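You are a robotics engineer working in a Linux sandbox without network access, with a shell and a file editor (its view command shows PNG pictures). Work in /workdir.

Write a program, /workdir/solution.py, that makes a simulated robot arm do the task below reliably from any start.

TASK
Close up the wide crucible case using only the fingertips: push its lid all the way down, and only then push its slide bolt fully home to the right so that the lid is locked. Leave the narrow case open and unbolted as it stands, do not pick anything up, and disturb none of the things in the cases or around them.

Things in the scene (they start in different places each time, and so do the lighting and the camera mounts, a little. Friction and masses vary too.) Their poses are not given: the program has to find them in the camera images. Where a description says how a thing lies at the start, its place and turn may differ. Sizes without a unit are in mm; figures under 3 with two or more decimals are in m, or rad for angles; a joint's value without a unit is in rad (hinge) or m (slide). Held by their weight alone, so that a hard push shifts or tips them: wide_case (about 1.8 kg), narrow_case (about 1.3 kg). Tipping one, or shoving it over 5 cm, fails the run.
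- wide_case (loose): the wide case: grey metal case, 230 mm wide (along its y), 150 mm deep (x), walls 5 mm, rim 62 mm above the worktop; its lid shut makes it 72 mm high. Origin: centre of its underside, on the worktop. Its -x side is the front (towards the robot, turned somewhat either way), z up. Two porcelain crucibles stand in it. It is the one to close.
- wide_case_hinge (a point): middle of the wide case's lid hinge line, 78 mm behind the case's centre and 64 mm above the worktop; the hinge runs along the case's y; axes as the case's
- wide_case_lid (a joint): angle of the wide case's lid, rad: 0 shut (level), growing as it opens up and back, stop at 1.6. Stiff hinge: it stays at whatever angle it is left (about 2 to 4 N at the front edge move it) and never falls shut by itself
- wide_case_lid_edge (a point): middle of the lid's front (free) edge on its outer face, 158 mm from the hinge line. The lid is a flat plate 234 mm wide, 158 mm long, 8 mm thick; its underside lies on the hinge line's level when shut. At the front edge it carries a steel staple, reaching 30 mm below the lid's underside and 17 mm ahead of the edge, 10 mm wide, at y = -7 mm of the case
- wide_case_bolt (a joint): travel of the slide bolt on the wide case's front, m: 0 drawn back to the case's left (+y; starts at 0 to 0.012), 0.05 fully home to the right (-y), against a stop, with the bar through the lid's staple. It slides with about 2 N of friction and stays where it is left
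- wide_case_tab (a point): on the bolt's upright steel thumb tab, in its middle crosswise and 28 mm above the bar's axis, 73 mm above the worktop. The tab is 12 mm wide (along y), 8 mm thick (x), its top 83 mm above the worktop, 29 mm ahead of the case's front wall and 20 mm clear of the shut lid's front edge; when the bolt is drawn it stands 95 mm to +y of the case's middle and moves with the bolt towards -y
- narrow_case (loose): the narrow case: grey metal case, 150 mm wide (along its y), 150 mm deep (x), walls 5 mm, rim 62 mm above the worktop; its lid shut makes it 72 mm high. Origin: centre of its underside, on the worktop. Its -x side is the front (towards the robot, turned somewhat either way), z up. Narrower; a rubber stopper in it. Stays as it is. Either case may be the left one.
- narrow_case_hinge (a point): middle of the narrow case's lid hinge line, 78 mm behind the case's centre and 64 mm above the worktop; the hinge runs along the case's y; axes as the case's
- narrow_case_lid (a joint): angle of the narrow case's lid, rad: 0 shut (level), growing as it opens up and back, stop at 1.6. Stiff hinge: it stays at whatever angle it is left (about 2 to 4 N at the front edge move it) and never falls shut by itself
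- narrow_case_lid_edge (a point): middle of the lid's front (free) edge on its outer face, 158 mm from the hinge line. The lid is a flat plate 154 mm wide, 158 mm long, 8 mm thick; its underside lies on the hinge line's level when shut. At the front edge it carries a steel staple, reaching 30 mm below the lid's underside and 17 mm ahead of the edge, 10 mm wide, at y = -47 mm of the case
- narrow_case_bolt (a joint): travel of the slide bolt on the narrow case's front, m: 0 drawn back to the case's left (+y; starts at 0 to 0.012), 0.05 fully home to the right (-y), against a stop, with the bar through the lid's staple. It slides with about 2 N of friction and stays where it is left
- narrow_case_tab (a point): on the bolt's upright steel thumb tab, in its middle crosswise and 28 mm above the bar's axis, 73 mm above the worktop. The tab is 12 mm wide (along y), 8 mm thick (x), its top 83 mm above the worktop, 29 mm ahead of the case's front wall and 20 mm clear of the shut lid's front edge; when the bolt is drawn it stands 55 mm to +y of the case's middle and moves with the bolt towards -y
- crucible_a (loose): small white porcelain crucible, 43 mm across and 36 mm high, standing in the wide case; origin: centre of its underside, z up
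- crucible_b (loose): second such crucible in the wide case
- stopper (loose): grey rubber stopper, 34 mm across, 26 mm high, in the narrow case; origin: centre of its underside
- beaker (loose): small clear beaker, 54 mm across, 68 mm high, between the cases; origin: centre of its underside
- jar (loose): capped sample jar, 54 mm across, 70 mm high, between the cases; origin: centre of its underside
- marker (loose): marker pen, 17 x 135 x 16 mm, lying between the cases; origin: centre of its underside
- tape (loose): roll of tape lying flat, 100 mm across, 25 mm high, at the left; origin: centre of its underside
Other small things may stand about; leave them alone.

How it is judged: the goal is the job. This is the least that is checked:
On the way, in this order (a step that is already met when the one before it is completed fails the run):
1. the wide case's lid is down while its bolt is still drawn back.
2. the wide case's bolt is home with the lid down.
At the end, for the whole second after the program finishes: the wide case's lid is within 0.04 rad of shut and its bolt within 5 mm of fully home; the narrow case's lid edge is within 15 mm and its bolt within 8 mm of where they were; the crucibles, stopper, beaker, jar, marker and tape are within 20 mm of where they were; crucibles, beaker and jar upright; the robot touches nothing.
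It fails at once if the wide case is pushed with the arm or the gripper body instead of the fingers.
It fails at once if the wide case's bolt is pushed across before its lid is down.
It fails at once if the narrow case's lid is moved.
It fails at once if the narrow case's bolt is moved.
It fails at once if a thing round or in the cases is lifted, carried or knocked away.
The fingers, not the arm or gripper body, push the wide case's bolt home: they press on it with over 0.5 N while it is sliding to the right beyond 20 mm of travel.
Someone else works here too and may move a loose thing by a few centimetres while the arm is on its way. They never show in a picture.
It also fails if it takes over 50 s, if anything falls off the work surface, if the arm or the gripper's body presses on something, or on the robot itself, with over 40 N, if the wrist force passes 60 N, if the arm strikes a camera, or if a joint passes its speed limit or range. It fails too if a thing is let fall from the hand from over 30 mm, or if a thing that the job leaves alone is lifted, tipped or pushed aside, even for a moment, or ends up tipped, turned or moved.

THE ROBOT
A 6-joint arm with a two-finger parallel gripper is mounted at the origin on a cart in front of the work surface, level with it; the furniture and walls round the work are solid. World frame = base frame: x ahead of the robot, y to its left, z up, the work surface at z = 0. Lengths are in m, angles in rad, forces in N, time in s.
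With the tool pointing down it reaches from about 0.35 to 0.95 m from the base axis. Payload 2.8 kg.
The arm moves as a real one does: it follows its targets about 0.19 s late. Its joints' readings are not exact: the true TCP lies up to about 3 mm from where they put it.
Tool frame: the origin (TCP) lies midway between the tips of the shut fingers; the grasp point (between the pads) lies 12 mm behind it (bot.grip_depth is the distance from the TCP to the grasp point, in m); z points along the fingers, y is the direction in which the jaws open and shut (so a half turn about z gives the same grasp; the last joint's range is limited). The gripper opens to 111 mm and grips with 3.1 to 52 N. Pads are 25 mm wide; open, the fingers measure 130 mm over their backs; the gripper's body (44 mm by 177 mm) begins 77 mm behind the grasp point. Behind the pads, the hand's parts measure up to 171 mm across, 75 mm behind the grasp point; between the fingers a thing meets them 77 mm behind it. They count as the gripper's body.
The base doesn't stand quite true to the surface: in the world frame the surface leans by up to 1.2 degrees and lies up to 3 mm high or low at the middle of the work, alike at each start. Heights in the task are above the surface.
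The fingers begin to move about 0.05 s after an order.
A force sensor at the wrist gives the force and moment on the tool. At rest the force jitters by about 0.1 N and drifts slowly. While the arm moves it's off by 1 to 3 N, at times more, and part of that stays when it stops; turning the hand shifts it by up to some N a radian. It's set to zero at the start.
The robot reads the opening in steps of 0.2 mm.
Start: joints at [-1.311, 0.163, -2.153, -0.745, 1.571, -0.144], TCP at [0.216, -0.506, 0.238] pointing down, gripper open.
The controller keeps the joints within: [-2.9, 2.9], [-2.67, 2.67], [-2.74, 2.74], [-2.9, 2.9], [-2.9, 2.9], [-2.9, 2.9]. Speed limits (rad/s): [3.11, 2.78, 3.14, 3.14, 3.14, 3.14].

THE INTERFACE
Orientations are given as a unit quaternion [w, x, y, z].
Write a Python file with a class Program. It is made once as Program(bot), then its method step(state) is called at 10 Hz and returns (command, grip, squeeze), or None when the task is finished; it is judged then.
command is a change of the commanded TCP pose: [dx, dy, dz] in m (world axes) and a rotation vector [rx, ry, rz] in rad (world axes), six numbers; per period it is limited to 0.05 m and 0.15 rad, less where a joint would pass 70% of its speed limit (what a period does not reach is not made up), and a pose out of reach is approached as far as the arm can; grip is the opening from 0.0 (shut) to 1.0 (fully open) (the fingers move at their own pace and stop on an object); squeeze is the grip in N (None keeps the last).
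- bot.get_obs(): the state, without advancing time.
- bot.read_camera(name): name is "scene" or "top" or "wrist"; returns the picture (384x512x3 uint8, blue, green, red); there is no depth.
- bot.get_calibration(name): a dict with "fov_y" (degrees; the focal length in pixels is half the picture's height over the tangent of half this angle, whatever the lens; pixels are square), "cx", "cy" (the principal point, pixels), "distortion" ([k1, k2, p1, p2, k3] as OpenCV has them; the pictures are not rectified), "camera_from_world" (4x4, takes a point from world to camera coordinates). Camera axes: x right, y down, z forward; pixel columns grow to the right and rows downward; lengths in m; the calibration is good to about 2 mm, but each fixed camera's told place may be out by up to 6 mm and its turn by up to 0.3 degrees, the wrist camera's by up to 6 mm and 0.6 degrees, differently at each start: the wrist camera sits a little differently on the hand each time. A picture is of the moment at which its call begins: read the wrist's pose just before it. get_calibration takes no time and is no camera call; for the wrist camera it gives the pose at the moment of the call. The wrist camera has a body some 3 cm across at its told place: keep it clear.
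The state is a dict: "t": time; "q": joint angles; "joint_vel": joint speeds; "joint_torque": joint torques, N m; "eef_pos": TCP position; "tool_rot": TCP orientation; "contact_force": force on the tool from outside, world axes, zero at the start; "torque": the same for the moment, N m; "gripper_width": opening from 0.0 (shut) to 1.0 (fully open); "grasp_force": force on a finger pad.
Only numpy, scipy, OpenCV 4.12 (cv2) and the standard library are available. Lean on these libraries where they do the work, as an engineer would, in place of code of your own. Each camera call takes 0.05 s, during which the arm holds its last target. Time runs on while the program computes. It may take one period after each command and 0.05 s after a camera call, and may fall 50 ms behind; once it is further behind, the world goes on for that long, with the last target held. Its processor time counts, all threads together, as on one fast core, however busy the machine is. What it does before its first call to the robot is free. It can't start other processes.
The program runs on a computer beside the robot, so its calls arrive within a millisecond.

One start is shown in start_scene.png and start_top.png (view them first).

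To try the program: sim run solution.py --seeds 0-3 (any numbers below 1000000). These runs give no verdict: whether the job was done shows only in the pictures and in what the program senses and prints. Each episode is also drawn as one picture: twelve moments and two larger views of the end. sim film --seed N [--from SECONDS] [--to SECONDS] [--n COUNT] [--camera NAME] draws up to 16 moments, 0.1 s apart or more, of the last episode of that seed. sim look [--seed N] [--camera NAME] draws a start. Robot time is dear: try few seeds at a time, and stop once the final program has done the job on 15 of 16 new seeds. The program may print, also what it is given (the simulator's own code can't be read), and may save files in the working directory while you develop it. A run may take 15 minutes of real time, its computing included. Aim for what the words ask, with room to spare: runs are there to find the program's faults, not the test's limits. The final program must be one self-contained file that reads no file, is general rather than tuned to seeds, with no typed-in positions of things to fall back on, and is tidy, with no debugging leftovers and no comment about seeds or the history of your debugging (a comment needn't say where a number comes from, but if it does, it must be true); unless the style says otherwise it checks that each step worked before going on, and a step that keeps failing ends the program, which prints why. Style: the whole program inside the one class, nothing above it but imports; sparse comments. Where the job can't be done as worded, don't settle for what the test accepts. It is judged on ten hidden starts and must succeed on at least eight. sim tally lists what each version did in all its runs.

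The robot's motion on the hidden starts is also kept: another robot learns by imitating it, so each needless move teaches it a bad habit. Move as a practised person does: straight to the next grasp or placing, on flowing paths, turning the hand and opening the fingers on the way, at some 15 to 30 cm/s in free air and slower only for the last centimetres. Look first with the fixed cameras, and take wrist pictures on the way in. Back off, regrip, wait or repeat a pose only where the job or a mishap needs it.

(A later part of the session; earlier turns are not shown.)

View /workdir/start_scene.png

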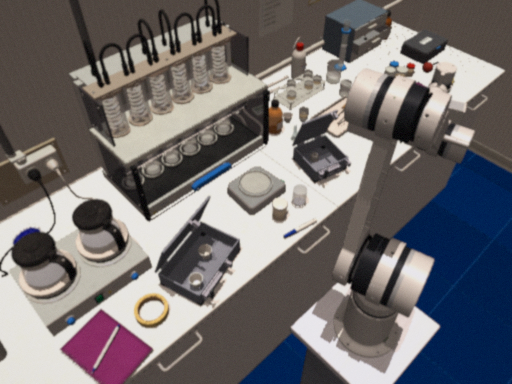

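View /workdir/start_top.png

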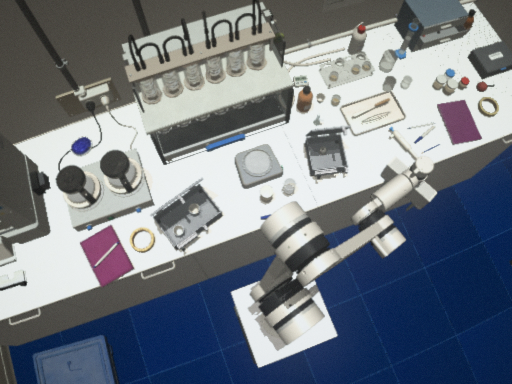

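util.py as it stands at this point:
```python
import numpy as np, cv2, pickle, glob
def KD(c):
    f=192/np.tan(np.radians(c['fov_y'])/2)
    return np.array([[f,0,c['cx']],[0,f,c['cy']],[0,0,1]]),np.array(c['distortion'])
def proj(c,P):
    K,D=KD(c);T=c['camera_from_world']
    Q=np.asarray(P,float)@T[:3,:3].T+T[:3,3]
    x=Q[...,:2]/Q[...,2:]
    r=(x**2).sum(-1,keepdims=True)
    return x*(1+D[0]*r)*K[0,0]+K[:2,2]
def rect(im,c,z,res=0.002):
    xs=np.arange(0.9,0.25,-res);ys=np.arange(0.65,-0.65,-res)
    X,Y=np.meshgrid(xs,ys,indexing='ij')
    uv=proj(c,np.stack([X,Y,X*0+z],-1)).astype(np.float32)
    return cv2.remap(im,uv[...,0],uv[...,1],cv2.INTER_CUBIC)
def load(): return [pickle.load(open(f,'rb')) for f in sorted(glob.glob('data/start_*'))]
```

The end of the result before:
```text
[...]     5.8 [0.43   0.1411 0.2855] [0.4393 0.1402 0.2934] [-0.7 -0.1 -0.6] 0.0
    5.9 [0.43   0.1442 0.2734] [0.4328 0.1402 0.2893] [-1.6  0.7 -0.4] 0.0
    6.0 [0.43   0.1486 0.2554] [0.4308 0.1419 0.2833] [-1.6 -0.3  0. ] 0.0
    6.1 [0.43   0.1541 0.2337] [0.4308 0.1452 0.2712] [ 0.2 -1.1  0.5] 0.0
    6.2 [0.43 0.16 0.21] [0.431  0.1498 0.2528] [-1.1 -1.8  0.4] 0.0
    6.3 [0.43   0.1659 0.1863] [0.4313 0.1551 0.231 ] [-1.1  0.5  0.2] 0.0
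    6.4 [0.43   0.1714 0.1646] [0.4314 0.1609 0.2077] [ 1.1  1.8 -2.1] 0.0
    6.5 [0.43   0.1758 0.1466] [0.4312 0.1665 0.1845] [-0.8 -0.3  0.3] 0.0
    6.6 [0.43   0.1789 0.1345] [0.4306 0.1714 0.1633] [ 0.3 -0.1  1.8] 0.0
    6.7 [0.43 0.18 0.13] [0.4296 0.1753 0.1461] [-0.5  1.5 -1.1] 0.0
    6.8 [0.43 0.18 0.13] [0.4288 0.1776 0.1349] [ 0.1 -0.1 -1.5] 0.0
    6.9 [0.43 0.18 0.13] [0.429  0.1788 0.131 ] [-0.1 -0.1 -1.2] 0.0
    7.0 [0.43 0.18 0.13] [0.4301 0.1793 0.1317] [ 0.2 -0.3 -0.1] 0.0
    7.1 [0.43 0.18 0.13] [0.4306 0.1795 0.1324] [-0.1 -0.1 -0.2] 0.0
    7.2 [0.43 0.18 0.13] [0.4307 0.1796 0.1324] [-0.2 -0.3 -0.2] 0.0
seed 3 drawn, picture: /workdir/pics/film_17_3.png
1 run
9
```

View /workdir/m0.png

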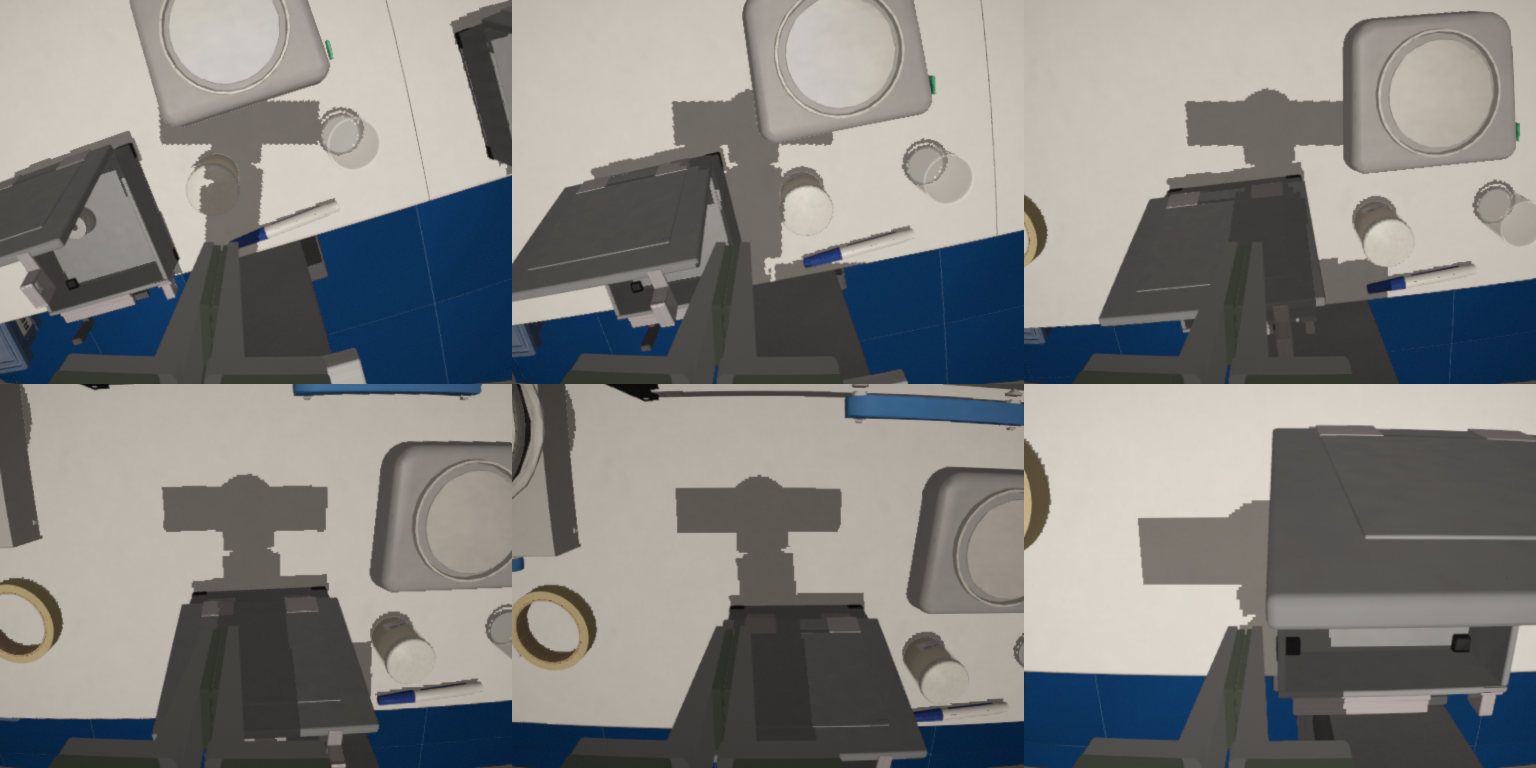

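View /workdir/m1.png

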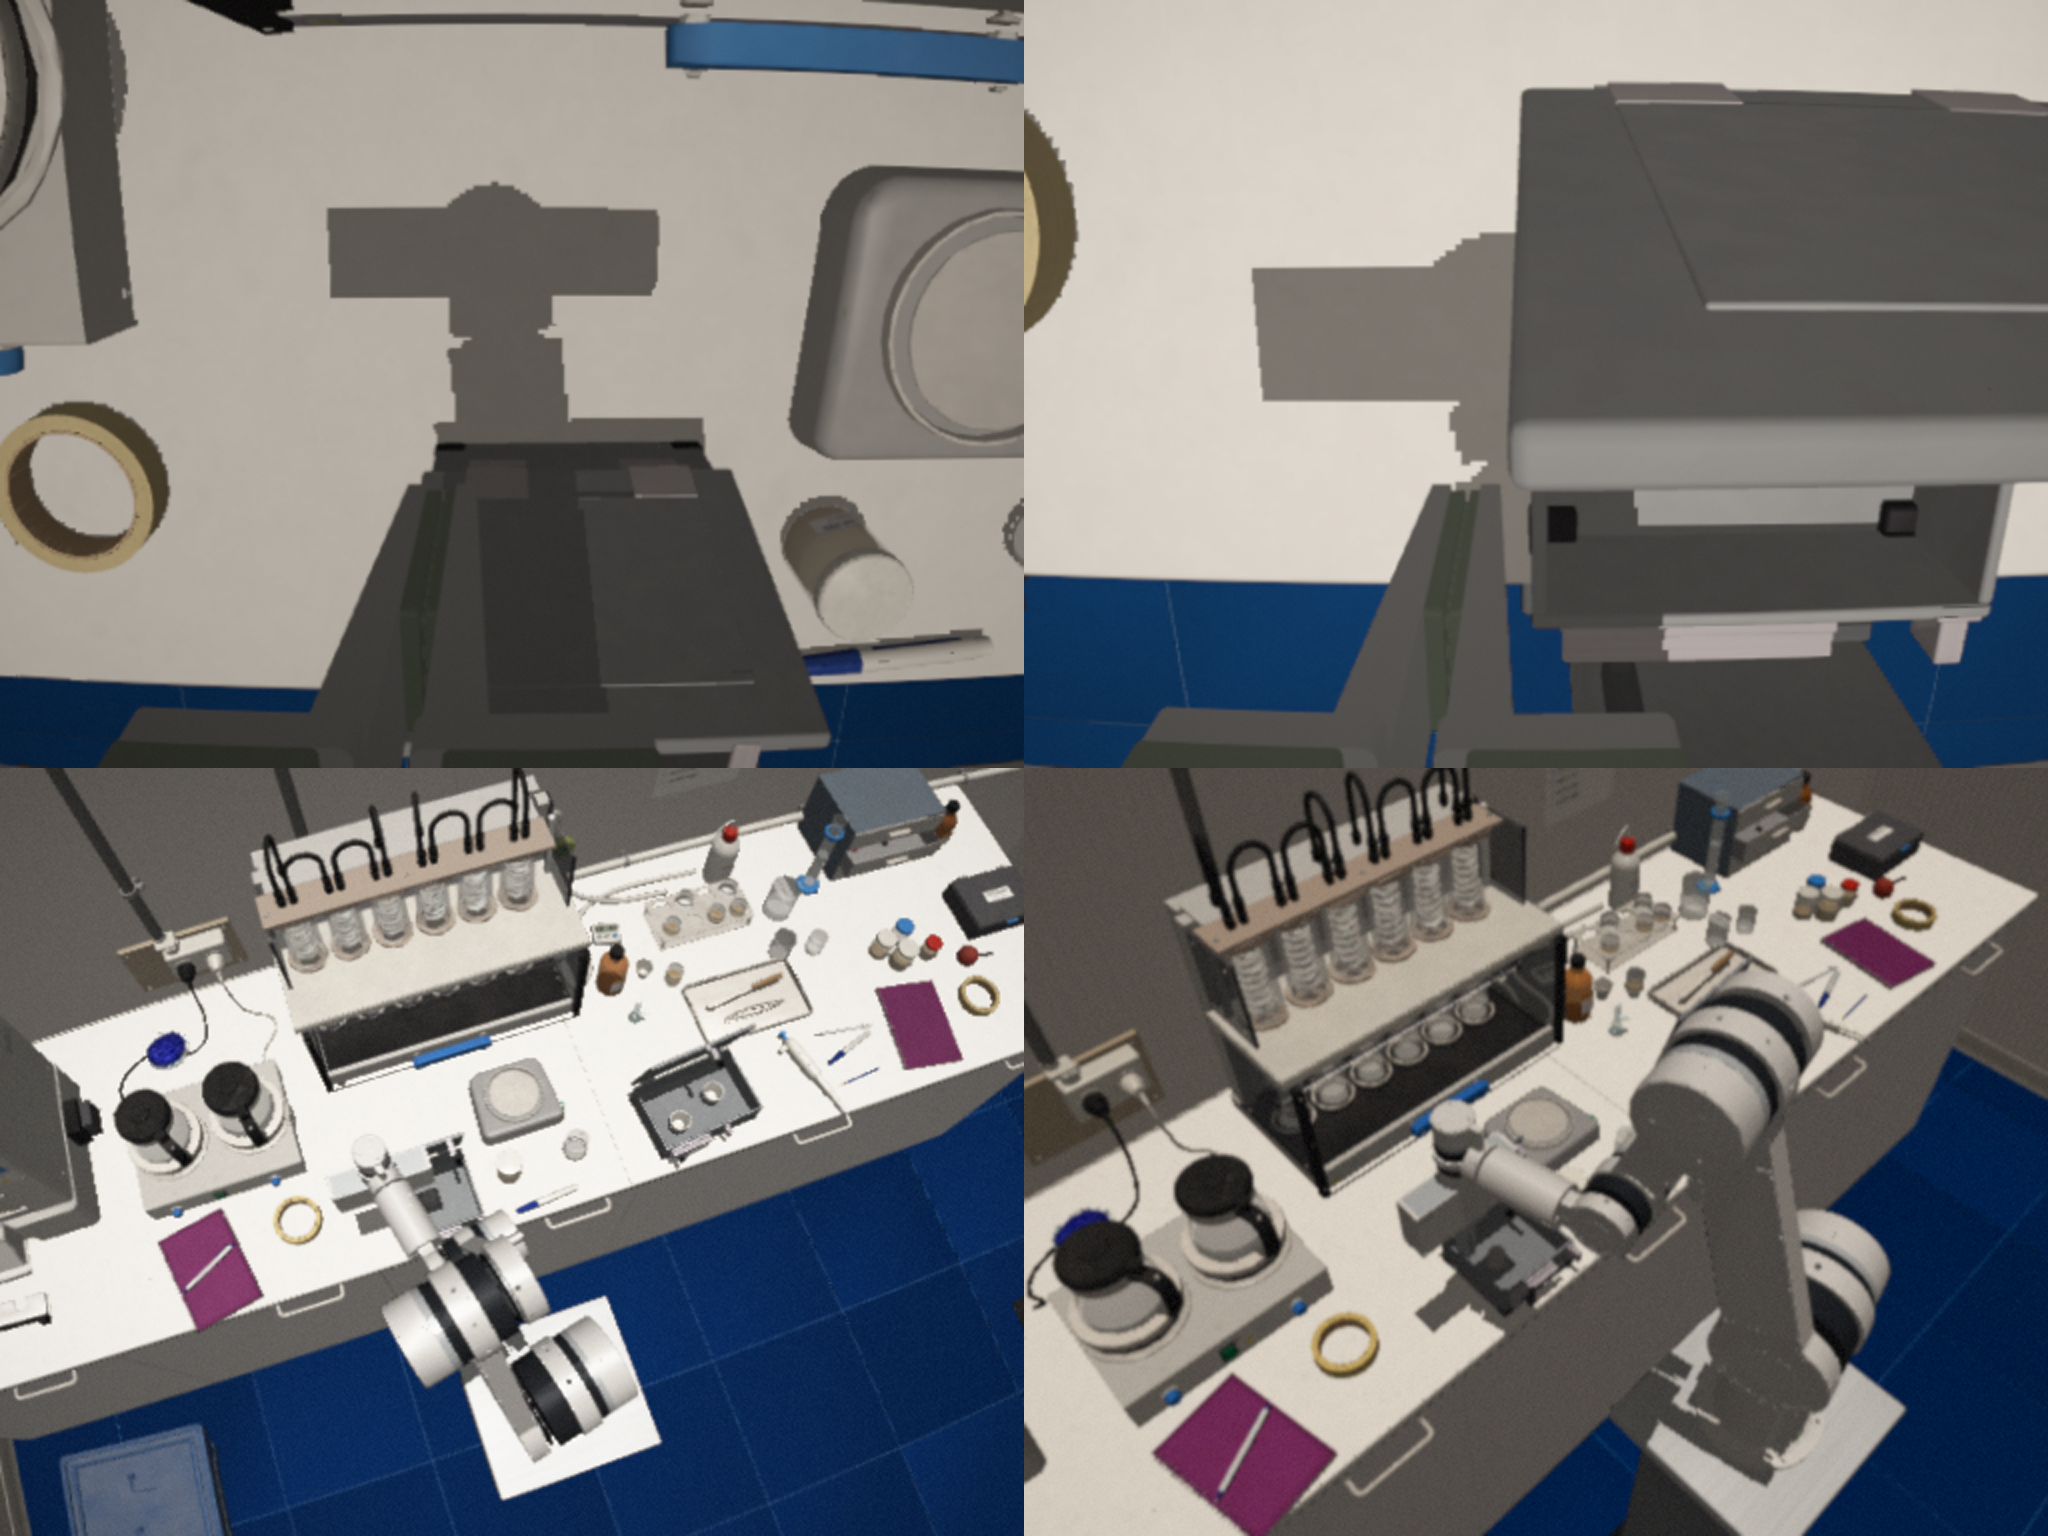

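```bash
cd /workdir; cat > vis.py <<'E'
import itertools

import cv2
import numpy as np
from scipy.ndimage import maximum_filter
from scipy.spatial.transform import Rotation


class Program:
    # A case's pose is [x, y, z, yaw, lid angle, roll, pitch]; sizes are in the case's frame.
    BODY = np.array([[-0.075, -0.115, 0.003], [0.075, 0.115, 0.062]])
    LID = np.array([[-0.158, -0.117, 0.0], [0.0, 0.117, 0.008]])
    HINGE = np.array([0.078, 0.0, 0.064])
    WALL = 0.005
    FINGER_MASK = np.array([[185, 222], [258, 222], [268, 335], [375, 335], [395, 420],
                            [0, 420], [40, 335], [130, 335]])

    def __init__(self, bot):
        self.bot = bot
        self.maps = {}
        self.edges = self.model_edges()

    # ---- case model ----

    def model_edges(self):
        """Samples along the edges: point, tangent, outward direction, whether on the lid."""
        rows = []
        opening = self.BODY + [[self.WALL, self.WALL, 0], [-self.WALL, -self.WALL, 0]]
        for box, on_lid in ((self.BODY, 0), (opening, 0), (self.LID, 1)):
            for axis, i, j in itertools.product(range(3), (0, 1), (0, 1)):
                a, b = [k for k in range(3) if k != axis]
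                length = box[1, axis] - box[0, axis]
                if length < 0.02 or (box is opening and (axis == 2 or j == 0)):
                    continue
                for s in np.linspace(box[0, axis] + 0.008, box[1, axis] - 0.008, int(length / 0.009)):
                    point, out = np.zeros(3), np.zeros(3)
                    point[[axis, a, b]] = s, box[i, a], box[j, b]
                    out[[a, b]] = 2 * i - 1, 2 * j - 1
                    rows.append(np.r_[point, np.eye(3)[axis], out, on_lid])
        return np.array(rows)

    @staticmethod
    def case_rotation(pose):
        return Rotation.from_euler("zxy", pose[[3, 5, 6]]).as_matrix()

    @staticmethod
    def lid_rotation(angle):
        return Rotation.from_rotvec([0, angle, 0]).as_matrix()

    def place(self, pose, points, on_lid):
        swung = points @ self.lid_rotation(pose[4]).T + self.HINGE
        return np.where(on_lid[:, None], swung, points) @ self.case_rotation(pose).T + pose[:3]

    def blocked(self, pose, eye, points, reach):
        """Whether each ray from the eye meets the case within `reach` times the way to its point."""
        turn = self.case_rotation(pose)
        eye, points = (eye - pose[:3]) @ turn, (points - pose[:3]) @ turn
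        hit = np.zeros(len(points), bool)
        for box, origin, axes in ((self.BODY, 0, np.eye(3)), (self.LID, self.HINGE, self.lid_rotation(pose[4]))):
            inner = box + [[3e-4], [-3e-4]]
            t = (inner - (eye - origin) @ axes)[:, None] / ((points - eye) @ axes + 1e-12)
            enter, leave = t.min(0).max(1), t.max(0).min(1)
            hit |= enter < np.minimum(leave, reach)
        return hit

    # ---- vision ----

    def make_view(self, name, picture, calibration):
        focal = picture.shape[0] / 2 / np.tan(np.radians(calibration["fov_y"]) / 2)
        K = np.array([[focal, 0, calibration["cx"]], [0, focal, calibration["cy"]], [0, 0, 1]])
        if name not in self.maps:
            self.maps[name] = cv2.initUndistortRectifyMap(
                K, np.asarray(calibration["distortion"]), None, K, picture.shape[1::-1], cv2.CV_32FC1)
        grey = cv2.remap(cv2.cvtColor(picture, cv2.COLOR_BGR2GRAY), *self.maps[name], cv2.INTER_LINEAR,
                         borderMode=cv2.BORDER_REPLICATE).astype(np.float32)
        usable = np.zeros(grey.shape, np.uint8)
        usable[4:-4, 4:-4] = 1
        if name == "wrist":
            cv2.fillPoly(usable, [self.FINGER_MASK], 0)
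        T = np.asarray(calibration["camera_from_world"])
        log = np.log(grey + 15)
        blur = 3.5 if name == "wrist" else 1.0
        coarse = self.gradient(log, blur) * blur * usable[..., None]
        coarse /= np.sqrt((coarse ** 2).sum(2, keepdims=True) + 0.06 ** 2)
        return dict(P=K @ T[:3], eye=-T[:3, 3] @ T[:3, :3], grey=grey, usable=usable,
                    coarse=coarse, fine=self.gradient(log, 0.7), blur=blur)

    @staticmethod
    def gradient(image, blur):
        smooth = cv2.GaussianBlur(image, (0, 0), blur)
        return cv2.merge([cv2.Sobel(smooth, -1, 1, 0, scale=1 / 8), cv2.Sobel(smooth, -1, 0, 1, scale=1 / 8)])

    @staticmethod
    def project(view, points):
        h = points @ view["P"][:, :3].T + view["P"][:, 3]
        return h[..., :2] / np.maximum(h[..., 2:], 1e-3)

    @staticmethod
    def sample(image, pixels):
        return cv2.remap(image, pixels.astype(np.float32), None, cv2.INTER_LINEAR)

    def visible_edges(self, view, pose):
        """Unhidden edge samples, their outward normals in the picture, and which are on the outline."""
        edges, eye = self.edges, view["eye"]
        edges = edges[~self.blocked(pose, eye, self.place(pose, edges[:, :3], edges[:, 9] > 0), 1.0)]
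        local, on_lid = edges[:, :3], edges[:, 9] > 0
        points = self.place(pose, local, on_lid)
        across = np.cross(self.place(pose, local + edges[:, 3:6], on_lid) - points, points - eye)
        across *= np.sign((across * (self.place(pose, local + edges[:, 6:9], on_lid) - points)).sum(1))[:, None]
        across /= np.linalg.norm(across, axis=1, keepdims=True) + 1e-12
        outline = ~self.blocked(pose, eye, points + 0.002 * across, np.inf)
        pixels = self.project(view, points)
        normals = (self.project(view, self.place(pose, local + 1e-3 * edges[:, 3:6], on_lid)) - pixels) @ [[0, 1], [-1, 0]]
        normals *= np.sign((normals * (self.project(view, points + 1e-3 * across) - pixels)).sum(1))[:, None]
        normals /= np.linalg.norm(normals, axis=1, keepdims=True) + 1e-12
        return local, on_lid, points, normals, outline

    def shift_scores(self, view, pose, shifts, stride=1):
        """How well the edges match the picture for each level shift of the case."""
        _, _, points, normals, outline = (a[::stride] for a in self.visible_edges(view, pose))
        h = (points @ view["P"][:, :3].T + view["P"][:, 3]).astype(np.float32)
        d = (shifts @ view["P"][:, :2].T).astype(np.float32)
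        u, v, w = (d[:, k, None] + h[:, k] for k in range(3))
        w = np.maximum(w, 1e-3)
        g = cv2.remap(view["coarse"], u / w, v / w, cv2.INTER_LINEAR)
        normals = normals.astype(np.float32)
        match = g[..., 0] * normals[:, 0] + g[..., 1] * normals[:, 1]
        # The outline is mostly dark against bright; inner edges may go either way.
        return (0.35 * match * match).sum(1) + (0.65 * np.maximum(match, 0) ** 2) @ outline.astype(np.float32)

    def search(self, view, pose, span, turns, lids, stride=2):
        steps = np.arange(-span, span + 1e-6, 0.005)
        shifts = np.array(list(itertools.product(steps, steps)))
        best = -np.inf, pose
        for turn, lid in itertools.product(turns, lids):
            trial = pose.copy()
            trial[3:5] = pose[3] + turn, lid
            scores = self.shift_scores(view, trial, shifts, stride)
            if scores.max() > best[0]:
                trial[:2] += shifts[scores.argmax()]
                best = scores.max(), trial
        return best[1]

    def refine(self, view, pose, prior, spread):
        """Fit the edges to the picture; returns the pose, the share of outline found, and its length in samples."""
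        pose = pose.copy()
        for reach in np.maximum(np.array([2.5, 1.5, 1.0, 0.7]) * view["blur"], 2.0):
            local, on_lid, points, normals, outline = self.visible_edges(view, pose)
            pixels = self.project(view, points)
            offsets = np.linspace(-reach, reach, 25)
            line = pixels[:, None] + offsets[:, None] * normals[:, None]
            seen = self.sample(view["usable"], line).min(1) > 0
            g = self.sample(view["fine"], line)
            along = (g * normals[:, None]).sum(2)
            strength = np.abs(along) * along ** 2 / ((g ** 2).sum(2) + 1e-9)
            strength *= np.where(outline[:, None] & (along < 0), 0.4, 1.0)
            peak = (strength * np.exp(-0.5 * (offsets / reach) ** 2)).argmax(1)
            found = seen & (strength[np.arange(len(peak)), peak] > 0.02) & (peak > 0) & (peak < 24)
            J = np.stack([((self.project(view, self.place(pose + 1e-5 * e, local, on_lid)) - pixels) * normals).sum(1)
                          for e in np.eye(7)], 1) / 1e-5
            error, step = offsets[peak], np.zeros(7)
            for _ in range(5):
                w = found * np.where(outline, 0.3, 0.05) / (1 + ((error - J @ step) / (0.4 * reach)) ** 2)
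                step = np.linalg.solve(J.T @ (w[:, None] * J) + np.diag(spread ** -2.0),
                                       J.T @ (w * error) + (prior - pose) / spread ** 2)
            pose += step
        good = found & (np.abs(error - J @ step) < 0.6 + 0.4 * view["blur"])
        count = (seen & outline).sum()
        return pose, (good & outline).sum() / max(count, 1), count

    def find_case(self, top, scene):
        """Try the wide case's model on every dark patch of the worktop within reach."""
        X, Y = np.meshgrid(np.arange(0.30, 0.80, 0.01), np.arange(-0.70, 0.70, 0.01), indexing="ij")
        floor = np.dstack([X, Y, np.full_like(X, 0.04)])
        dark = 1.0
        for view in (top, scene):
            grey = self.sample(view["grey"], self.project(view, floor))
            dark = np.minimum(dark, np.clip((0.85 - grey / np.percentile(grey, 80)) / 0.25, 0, 1))
        dark = dark.astype(np.float32)
        blob = cv2.GaussianBlur(dark, (0, 0), 5) - cv2.GaussianBlur(dark, (0, 0), 11)
        peaks = np.argwhere((blob == maximum_filter(blob, 11)) & (blob > 0.1))
        peaks = sorted(map(tuple, peaks), key=lambda p: -blob[p])[:4]
        spread = np.array([0.05, 0.05, 0.002, 0.3, 0.3, 0.003, 0.003])
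        results = []
        for peak in peaks:
            pose = np.array([X[peak], Y[peak], 0, 0, 1.3, 0, 0])
            pose = self.search(top, pose, 0.045, np.linspace(-0.7, 0.7, 19), [1.3], 3)
            pose = self.search(top, pose, 0.01, [-0.04, 0, 0.04], np.arange(0.7, 1.61, 0.06))
            first, share_top, _ = self.refine(top, pose, pose, spread)
            pose = self.search(scene, first, 0.02, [0], [first[4]])
            second, share_scene, _ = self.refine(scene, pose, pose, spread)
            results.append(((share_top + share_scene) / 2, (first + second) / 2, first, second, blob[peak]))
        return sorted(results, key=lambda r: -r[0])
E
cat > t1.py <<'E'
from util import *
import vis,time
np.set_printoptions(precision=3,suppress=True,linewidth=200)
def draw(P,v,pose,scale=4,crop=True):
    _,_,pts,n,o=P.visible_edges(v,pose);px=P.project(v,pts)
    im=cv2.cvtColor(cv2.resize(v['grey'],None,fx=scale,fy=scale,interpolation=cv2.INTER_CUBIC).clip(0,255).astype(np.uint8),8)
    for p,k in zip(px,o):
        if abs(p).max()<2000: cv2.circle(im,tuple(((p+.5)*scale-.5).round().astype(int).tolist()),1,(0,0,255) if k else (0,255,0),-1)
    if not crop: return im
    c=(px.mean(0)*scale).astype(int);return cv2.getRectSubPix(im,(110*scale,110*scale),tuple(map(float,c)))
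if __name__=='__main__':
  ims=[]
  for d in load():
    P=vis.Program(None);t=time.process_time()
    top=P.make_view('top',*d['top']);sc=P.make_view('scene',*d['scene'])
    r=P.find_case(top,sc);print(round(time.process_time()-t,2),[(round(float(a[0]),2),round(float(a[4]),2)) for a in r],r[0][2][:5],(r[0][3]-r[0][2])[:5])
    ims.append(np.hstack([draw(P,top,r[0][2],3),draw(P,sc,r[0][3],3)]))
  ims+=[ims[0]*0]*2
  cv2.imwrite('m0.png',np.vstack([np.hstack(ims[i:i+3]) for i in range(0,18,3)]))
E
OMP_NUM_THREADS=1 python3 t1.py
```

View /workdir/m0.png

```text
0.4 [(0.82, 0.4), (0.59, 0.42), (0.53, 0.26), (0.42, 0.25)] [ 0.487 -0.384 -0.     0.174  1.25 ] [ 0.007 -0.001 -0.     0.013 -0.033]
0.46 [(0.84, 0.32), (0.5, 0.36), (0.43, 0.27), (0.43, 0.28)] [ 0.491  0.141 -0.     0.225  1.37 ] [-0.01   0.003 -0.    -0.     0.004]
0.44 [(0.74, 0.34), (0.54, 0.32), (0.5, 0.27), (0.48, 0.28)] [ 0.461 -0.483 -0.     0.111  1.313] [ 0.006  0.007 -0.     0.018 -0.004]
0.43 [(0.8, 0.26), (0.61, 0.38), (0.46, 0.25), (0.42, 0.26)] [ 0.601  0.143 -0.    -0.006  1.227] [-0.012  0.008 -0.     0.02  -0.005]
0.47 [(0.73, 0.33), (0.56, 0.37), (0.47, 0.27), (0.41, 0.27)] [ 0.442 -0.459 -0.    -0.091  1.225] [ 0.018 -0.002 -0.     0.036 -0.104]
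0.49 [(0.85, 0.28), (0.6, 0.35), (0.49, 0.27), (0.35, 0.27)] [ 0.49   0.191 -0.    -0.468  1.275] [ 0.008  0.002 -0.001  0.015 -0.004]
0.44 [(0.78, 0.33), (0.55, 0.26), (0.52, 0.28), (0.41, 0.42)] [ 0.43   0.188 -0.     0.063  1.259] [ 0.013  0.004  0.     0.002 -0.135]
0.42 [(0.65, 0.39), (0.51, 0.26), (0.49, 0.39), (0.39, 0.26)] [ 0.451 -0.418 -0.    -0.339  1.25 ] [ 0.004 -0.005 -0.     0.045 -0.005]
0.35 [(0.86, 0.32), (0.58, 0.24), (0.46, 0.26), (0.43, 0.4)] [ 0.486  0.184 -0.     0.344  1.281] [ 0.011 -0.001 -0.     0.002  0.009]
0.49 [(0.81, 0.37), (0.59, 0.42), (0.48, 0.27), (0.4, 0.27)] [ 0.471 -0.438 -0.     0.1    1.403] [-0.011  0.009 -0.     0.007  0.003]
0.42 [(0.78, 0.38), (0.57, 0.42), (0.57, 0.27), (0.41, 0.24)] [ 0.478  0.124  0.    -0.121  1.262] [ 0.014 -0.002 -0.     0.016 -0.159]
0.48 [(0.84, 0.32), (0.58, 0.37), (0.42, 0.28), (0.41, 0.24)] [ 0.507  0.145 -0.    -0.102  1.234] [ 0.015 -0.001 -0.     0.001 -0.143]
0.51 [(0.84, 0.31), (0.45, 0.36), (0.42, 0.26), (0.41, 0.26)] [ 0.47  -0.356 -0.    -0.003  1.377] [ 0.002 -0.006 -0.     0.001  0.014]
0.51 [(0.8, 0.4), (0.49, 0.29), (0.43, 0.43), (0.41, 0.26)] [ 0.483 -0.374 -0.    -0.514  1.153] [-0.005 -0.004 -0.     0.01  -0.035]
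0.53 [(0.59, 0.3), (0.51, 0.36), (0.42, 0.25), (0.3, 0.34)] [ 0.461 -0.385 -0.     0.188  1.259] [ 0.     0.002 -0.     0.006 -0.101]
0.49 [(0.78, 0.34), (0.55, 0.42), (0.5, 0.27), (0.47, 0.25)] [ 0.511  0.123 -0.    -0.022  1.237] [ 0.009 -0.006 -0.001  0.012 -0.137]
```

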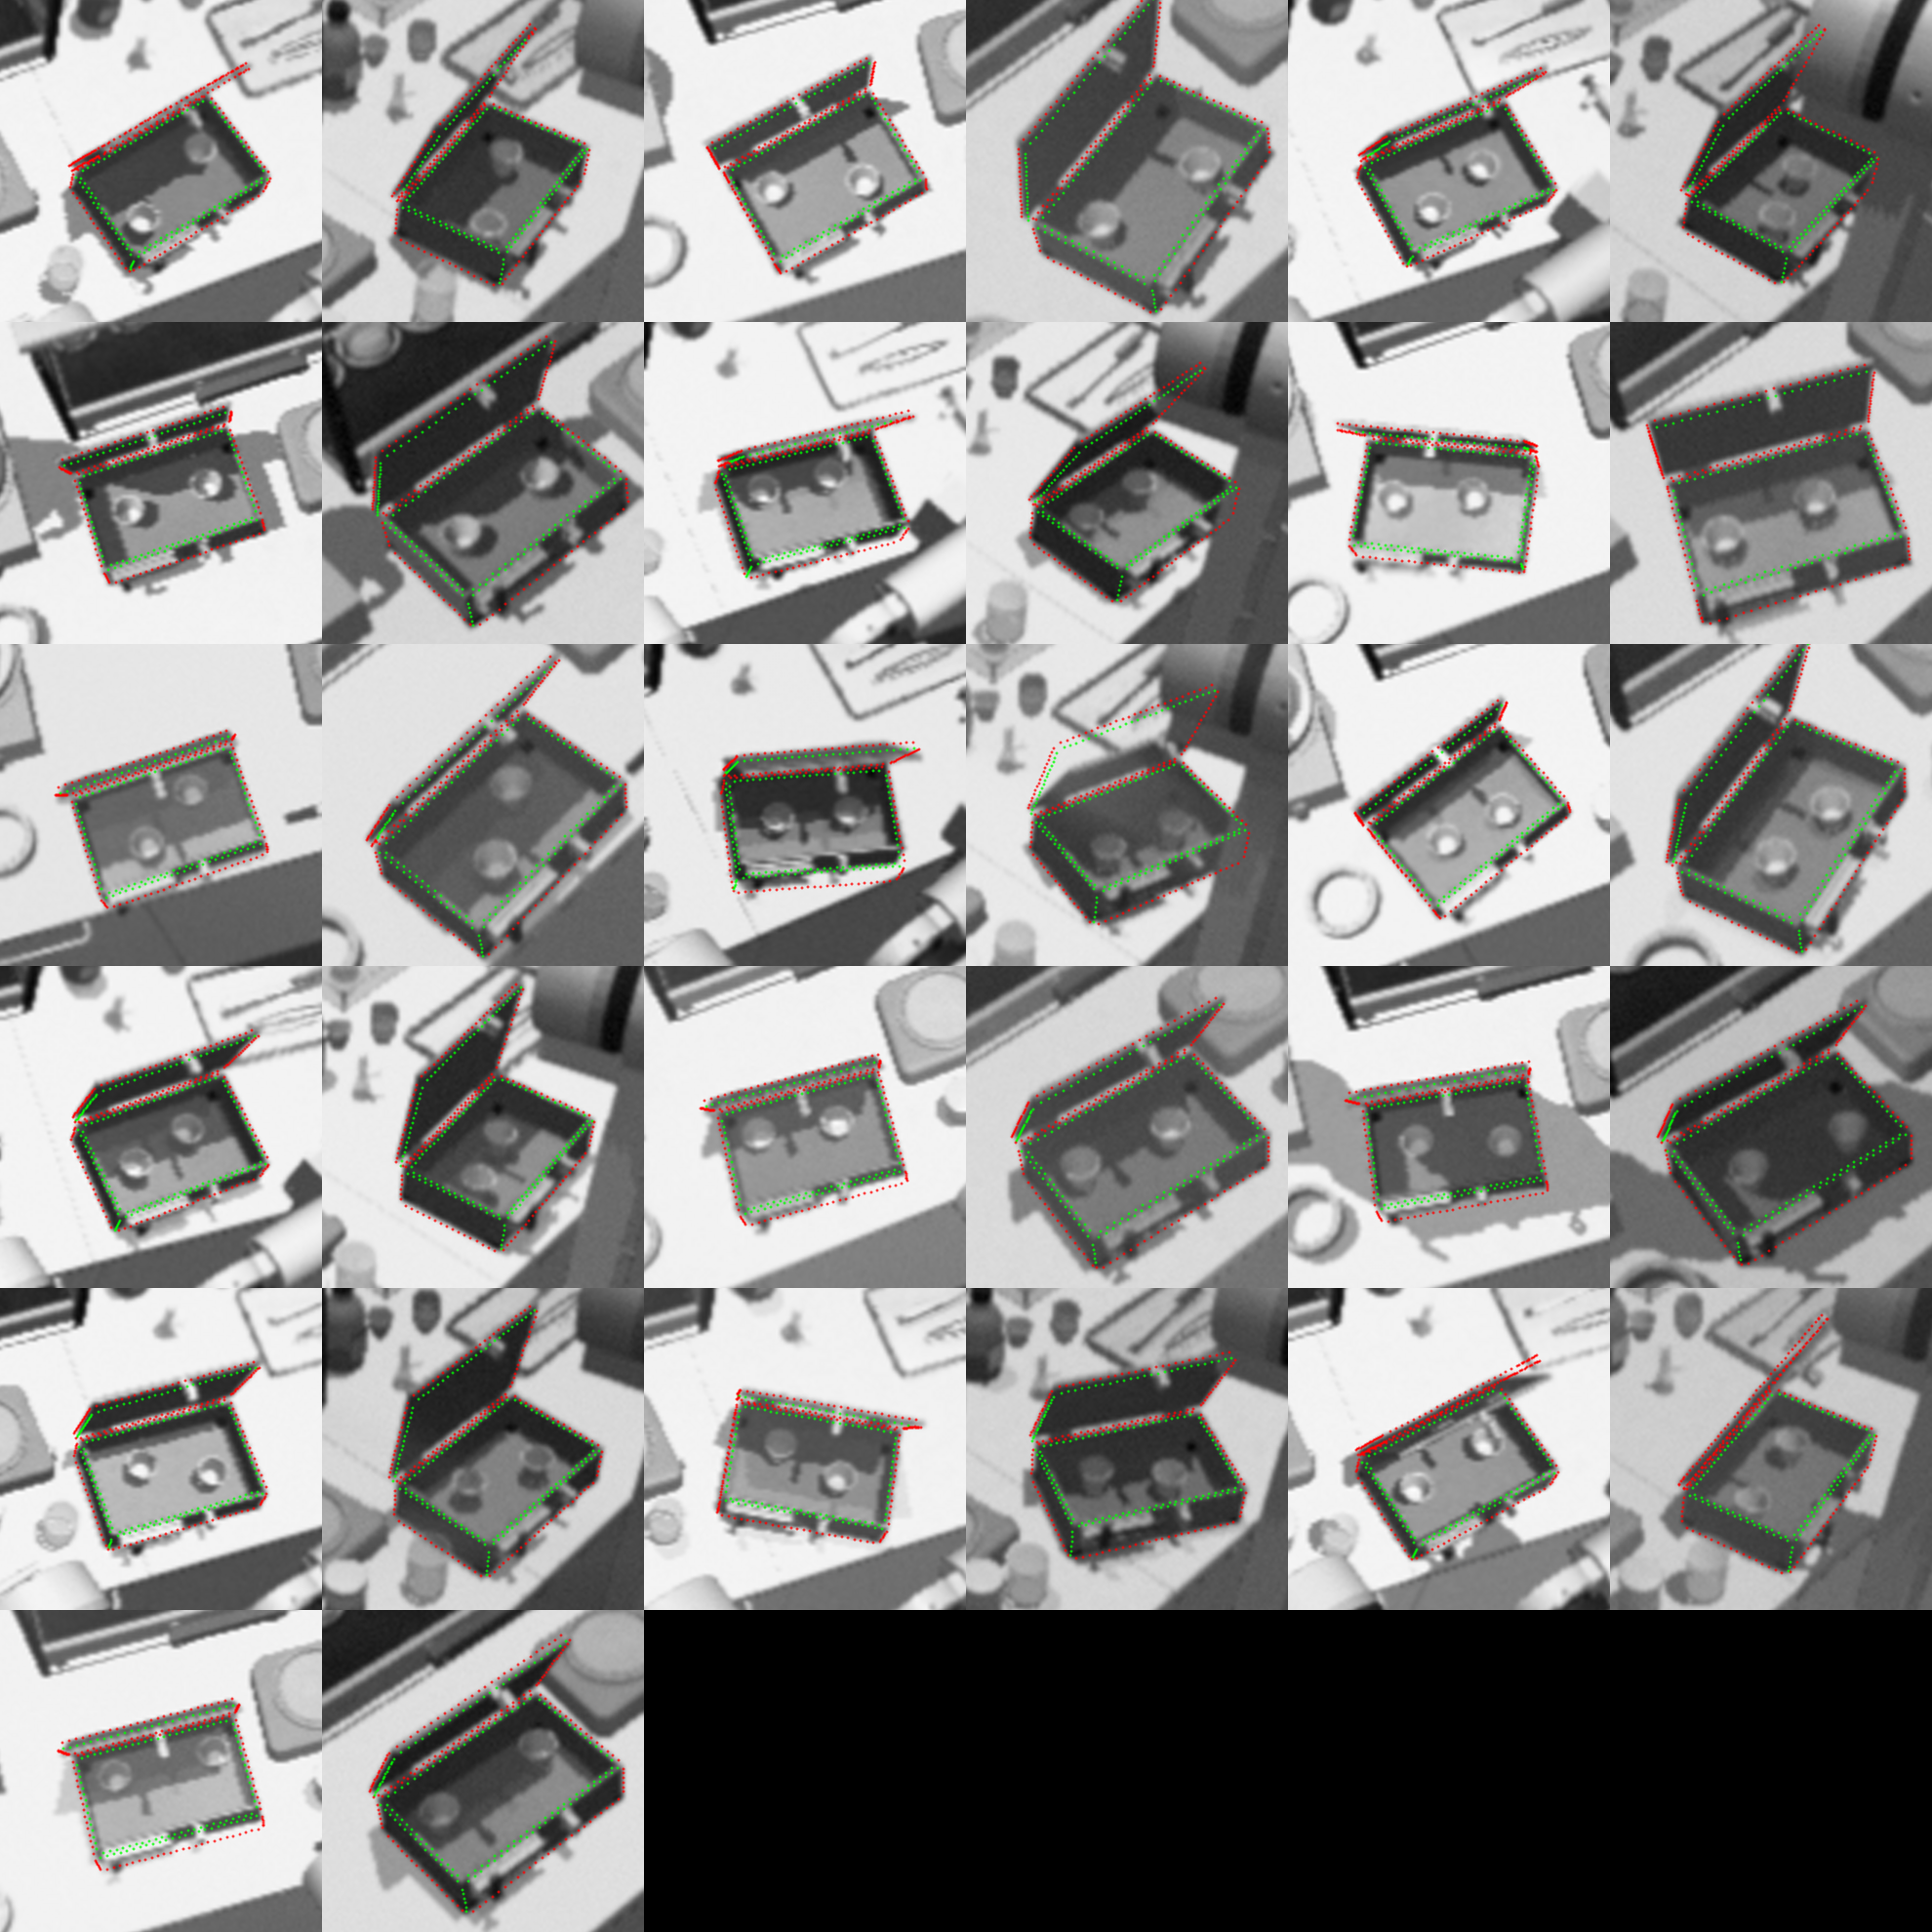

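```bash
cd /workdir; python3 - <<'E'
s=open('vis.py').read()
s=s.replace("""                if length < 0.02 or (box is opening and (axis == 2 or j == 0)):
""","""                at_hinge = on_lid and axis == 1 and i == 1
                if length < 0.02 or at_hinge or (box is opening and (axis == 2 or j == 0)):
""")
s=s.replace("""        outline = ~self.blocked(pose, eye, points + 0.002 * across, np.inf)
""","""        outline = ~self.blocked(pose, eye, points + 0.002 * across, np.inf)
        outline &= ~self.blocked(pose, eye, points + 0.008 * across, np.inf)
""")
s=s.replace("""        across /= np.linalg.norm(across, axis=1, keepdims=True) + 1e-12
""","""        seen_length = np.linalg.norm(across, axis=1) / np.linalg.norm(points - eye, axis=1)
        across /= np.linalg.norm(across, axis=1, keepdims=True) + 1e-12
""")
s=s.replace("return local, on_lid, points, normals, outline","return local, on_lid, points, normals, outline, seen_length")
s=s.replace("_, _, points, normals, outline = (","_, _, points, normals, outline, length = (")
s=s.replace("local, on_lid, points, normals, outline = self","local, on_lid, points, normals, outline, length = self")
s=s.replace("return (0.35 * match * match).sum(1) + (0.65 * np.maximum(match, 0) ** 2) @ outline.astype(np.float32)",
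"""return (match ** 2 - 0.2) @ (0.3 * length) + (np.maximum(match, 0) ** 2 - 0.4) @ (0.7 * outline * length)""")
a=s.index("    def search(");b=s.index("    def refine")
s=s[:a]+'''    def search(self, views, pose, span, turns, lids, stride=2):
        """Grid search; views after the first may disagree with it by a centimetre."""
        steps = np.arange(-span, span + 1e-6, 0.005)
        shifts = np.array(list(itertools.product(steps, steps)))
        best = -np.inf, pose
        for turn, lid in itertools.product(turns, lids):
            trial = pose.copy()
            trial[3:5] = pose[3] + turn, lid
            maps = [self.shift_scores(view, trial, shifts, stride).reshape(len(steps), -1) for view in views]
            scores = maps[0] + sum(maximum_filter(other, 5) for other in maps[1:])
            if scores.max() > best[0]:
                trial[:2] += shifts[scores.argmax()]
                best = scores.max(), trial
        return best

'''+s[b:]
a=s.index("            pose = self.search(top, pose, 0.045");b=s.index("            second, share")
s=s[:a]+'''            _, pose = self.search((top, scene), pose, 0.045, np.linspace(-0.7, 0.7, 15), [1.2], 3)
            sc, pose = self.search((top, scene), pose, 0.02, [-0.05, 0, 0.05], np.arange(0.8, 1.61, 0.08))
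            first, share_top, _ = self.refine(top, pose, pose, spread)
            _, pose = self.search([scene], first, 0.02, [0], [first[4]])
'''+s[b:]
s=s.replace("blob[peak]))","sc))")
open('vis.py','w').write(s)
E
OMP_NUM_THREADS=1 python3 t1.py
```

View /workdir/m0.png

```text
0.82 [(0.93, 58.8), (0.63, 22.21), (0.42, 5.23), (0.31, -12.42)] [ 0.486 -0.384 -0.     0.168  1.258] [ 0.008 -0.001 -0.     0.015 -0.044]
Traceback (most recent call last):
  File "/workdir/t1.py", line 17, in <module>
    ims.append(np.hstack([draw(P,top,r[0][2],3),draw(P,sc,r[0][3],3)]))
                          ~~~~^^^^^^^^^^^^^^^^^
  File "/workdir/t1.py", line 5, in draw
    _,_,pts,n,o=P.visible_edges(v,pose);px=P.project(v,pts)
    ^^^^^^^^^^^
ValueError: too many values to unpack (expected 5)
```

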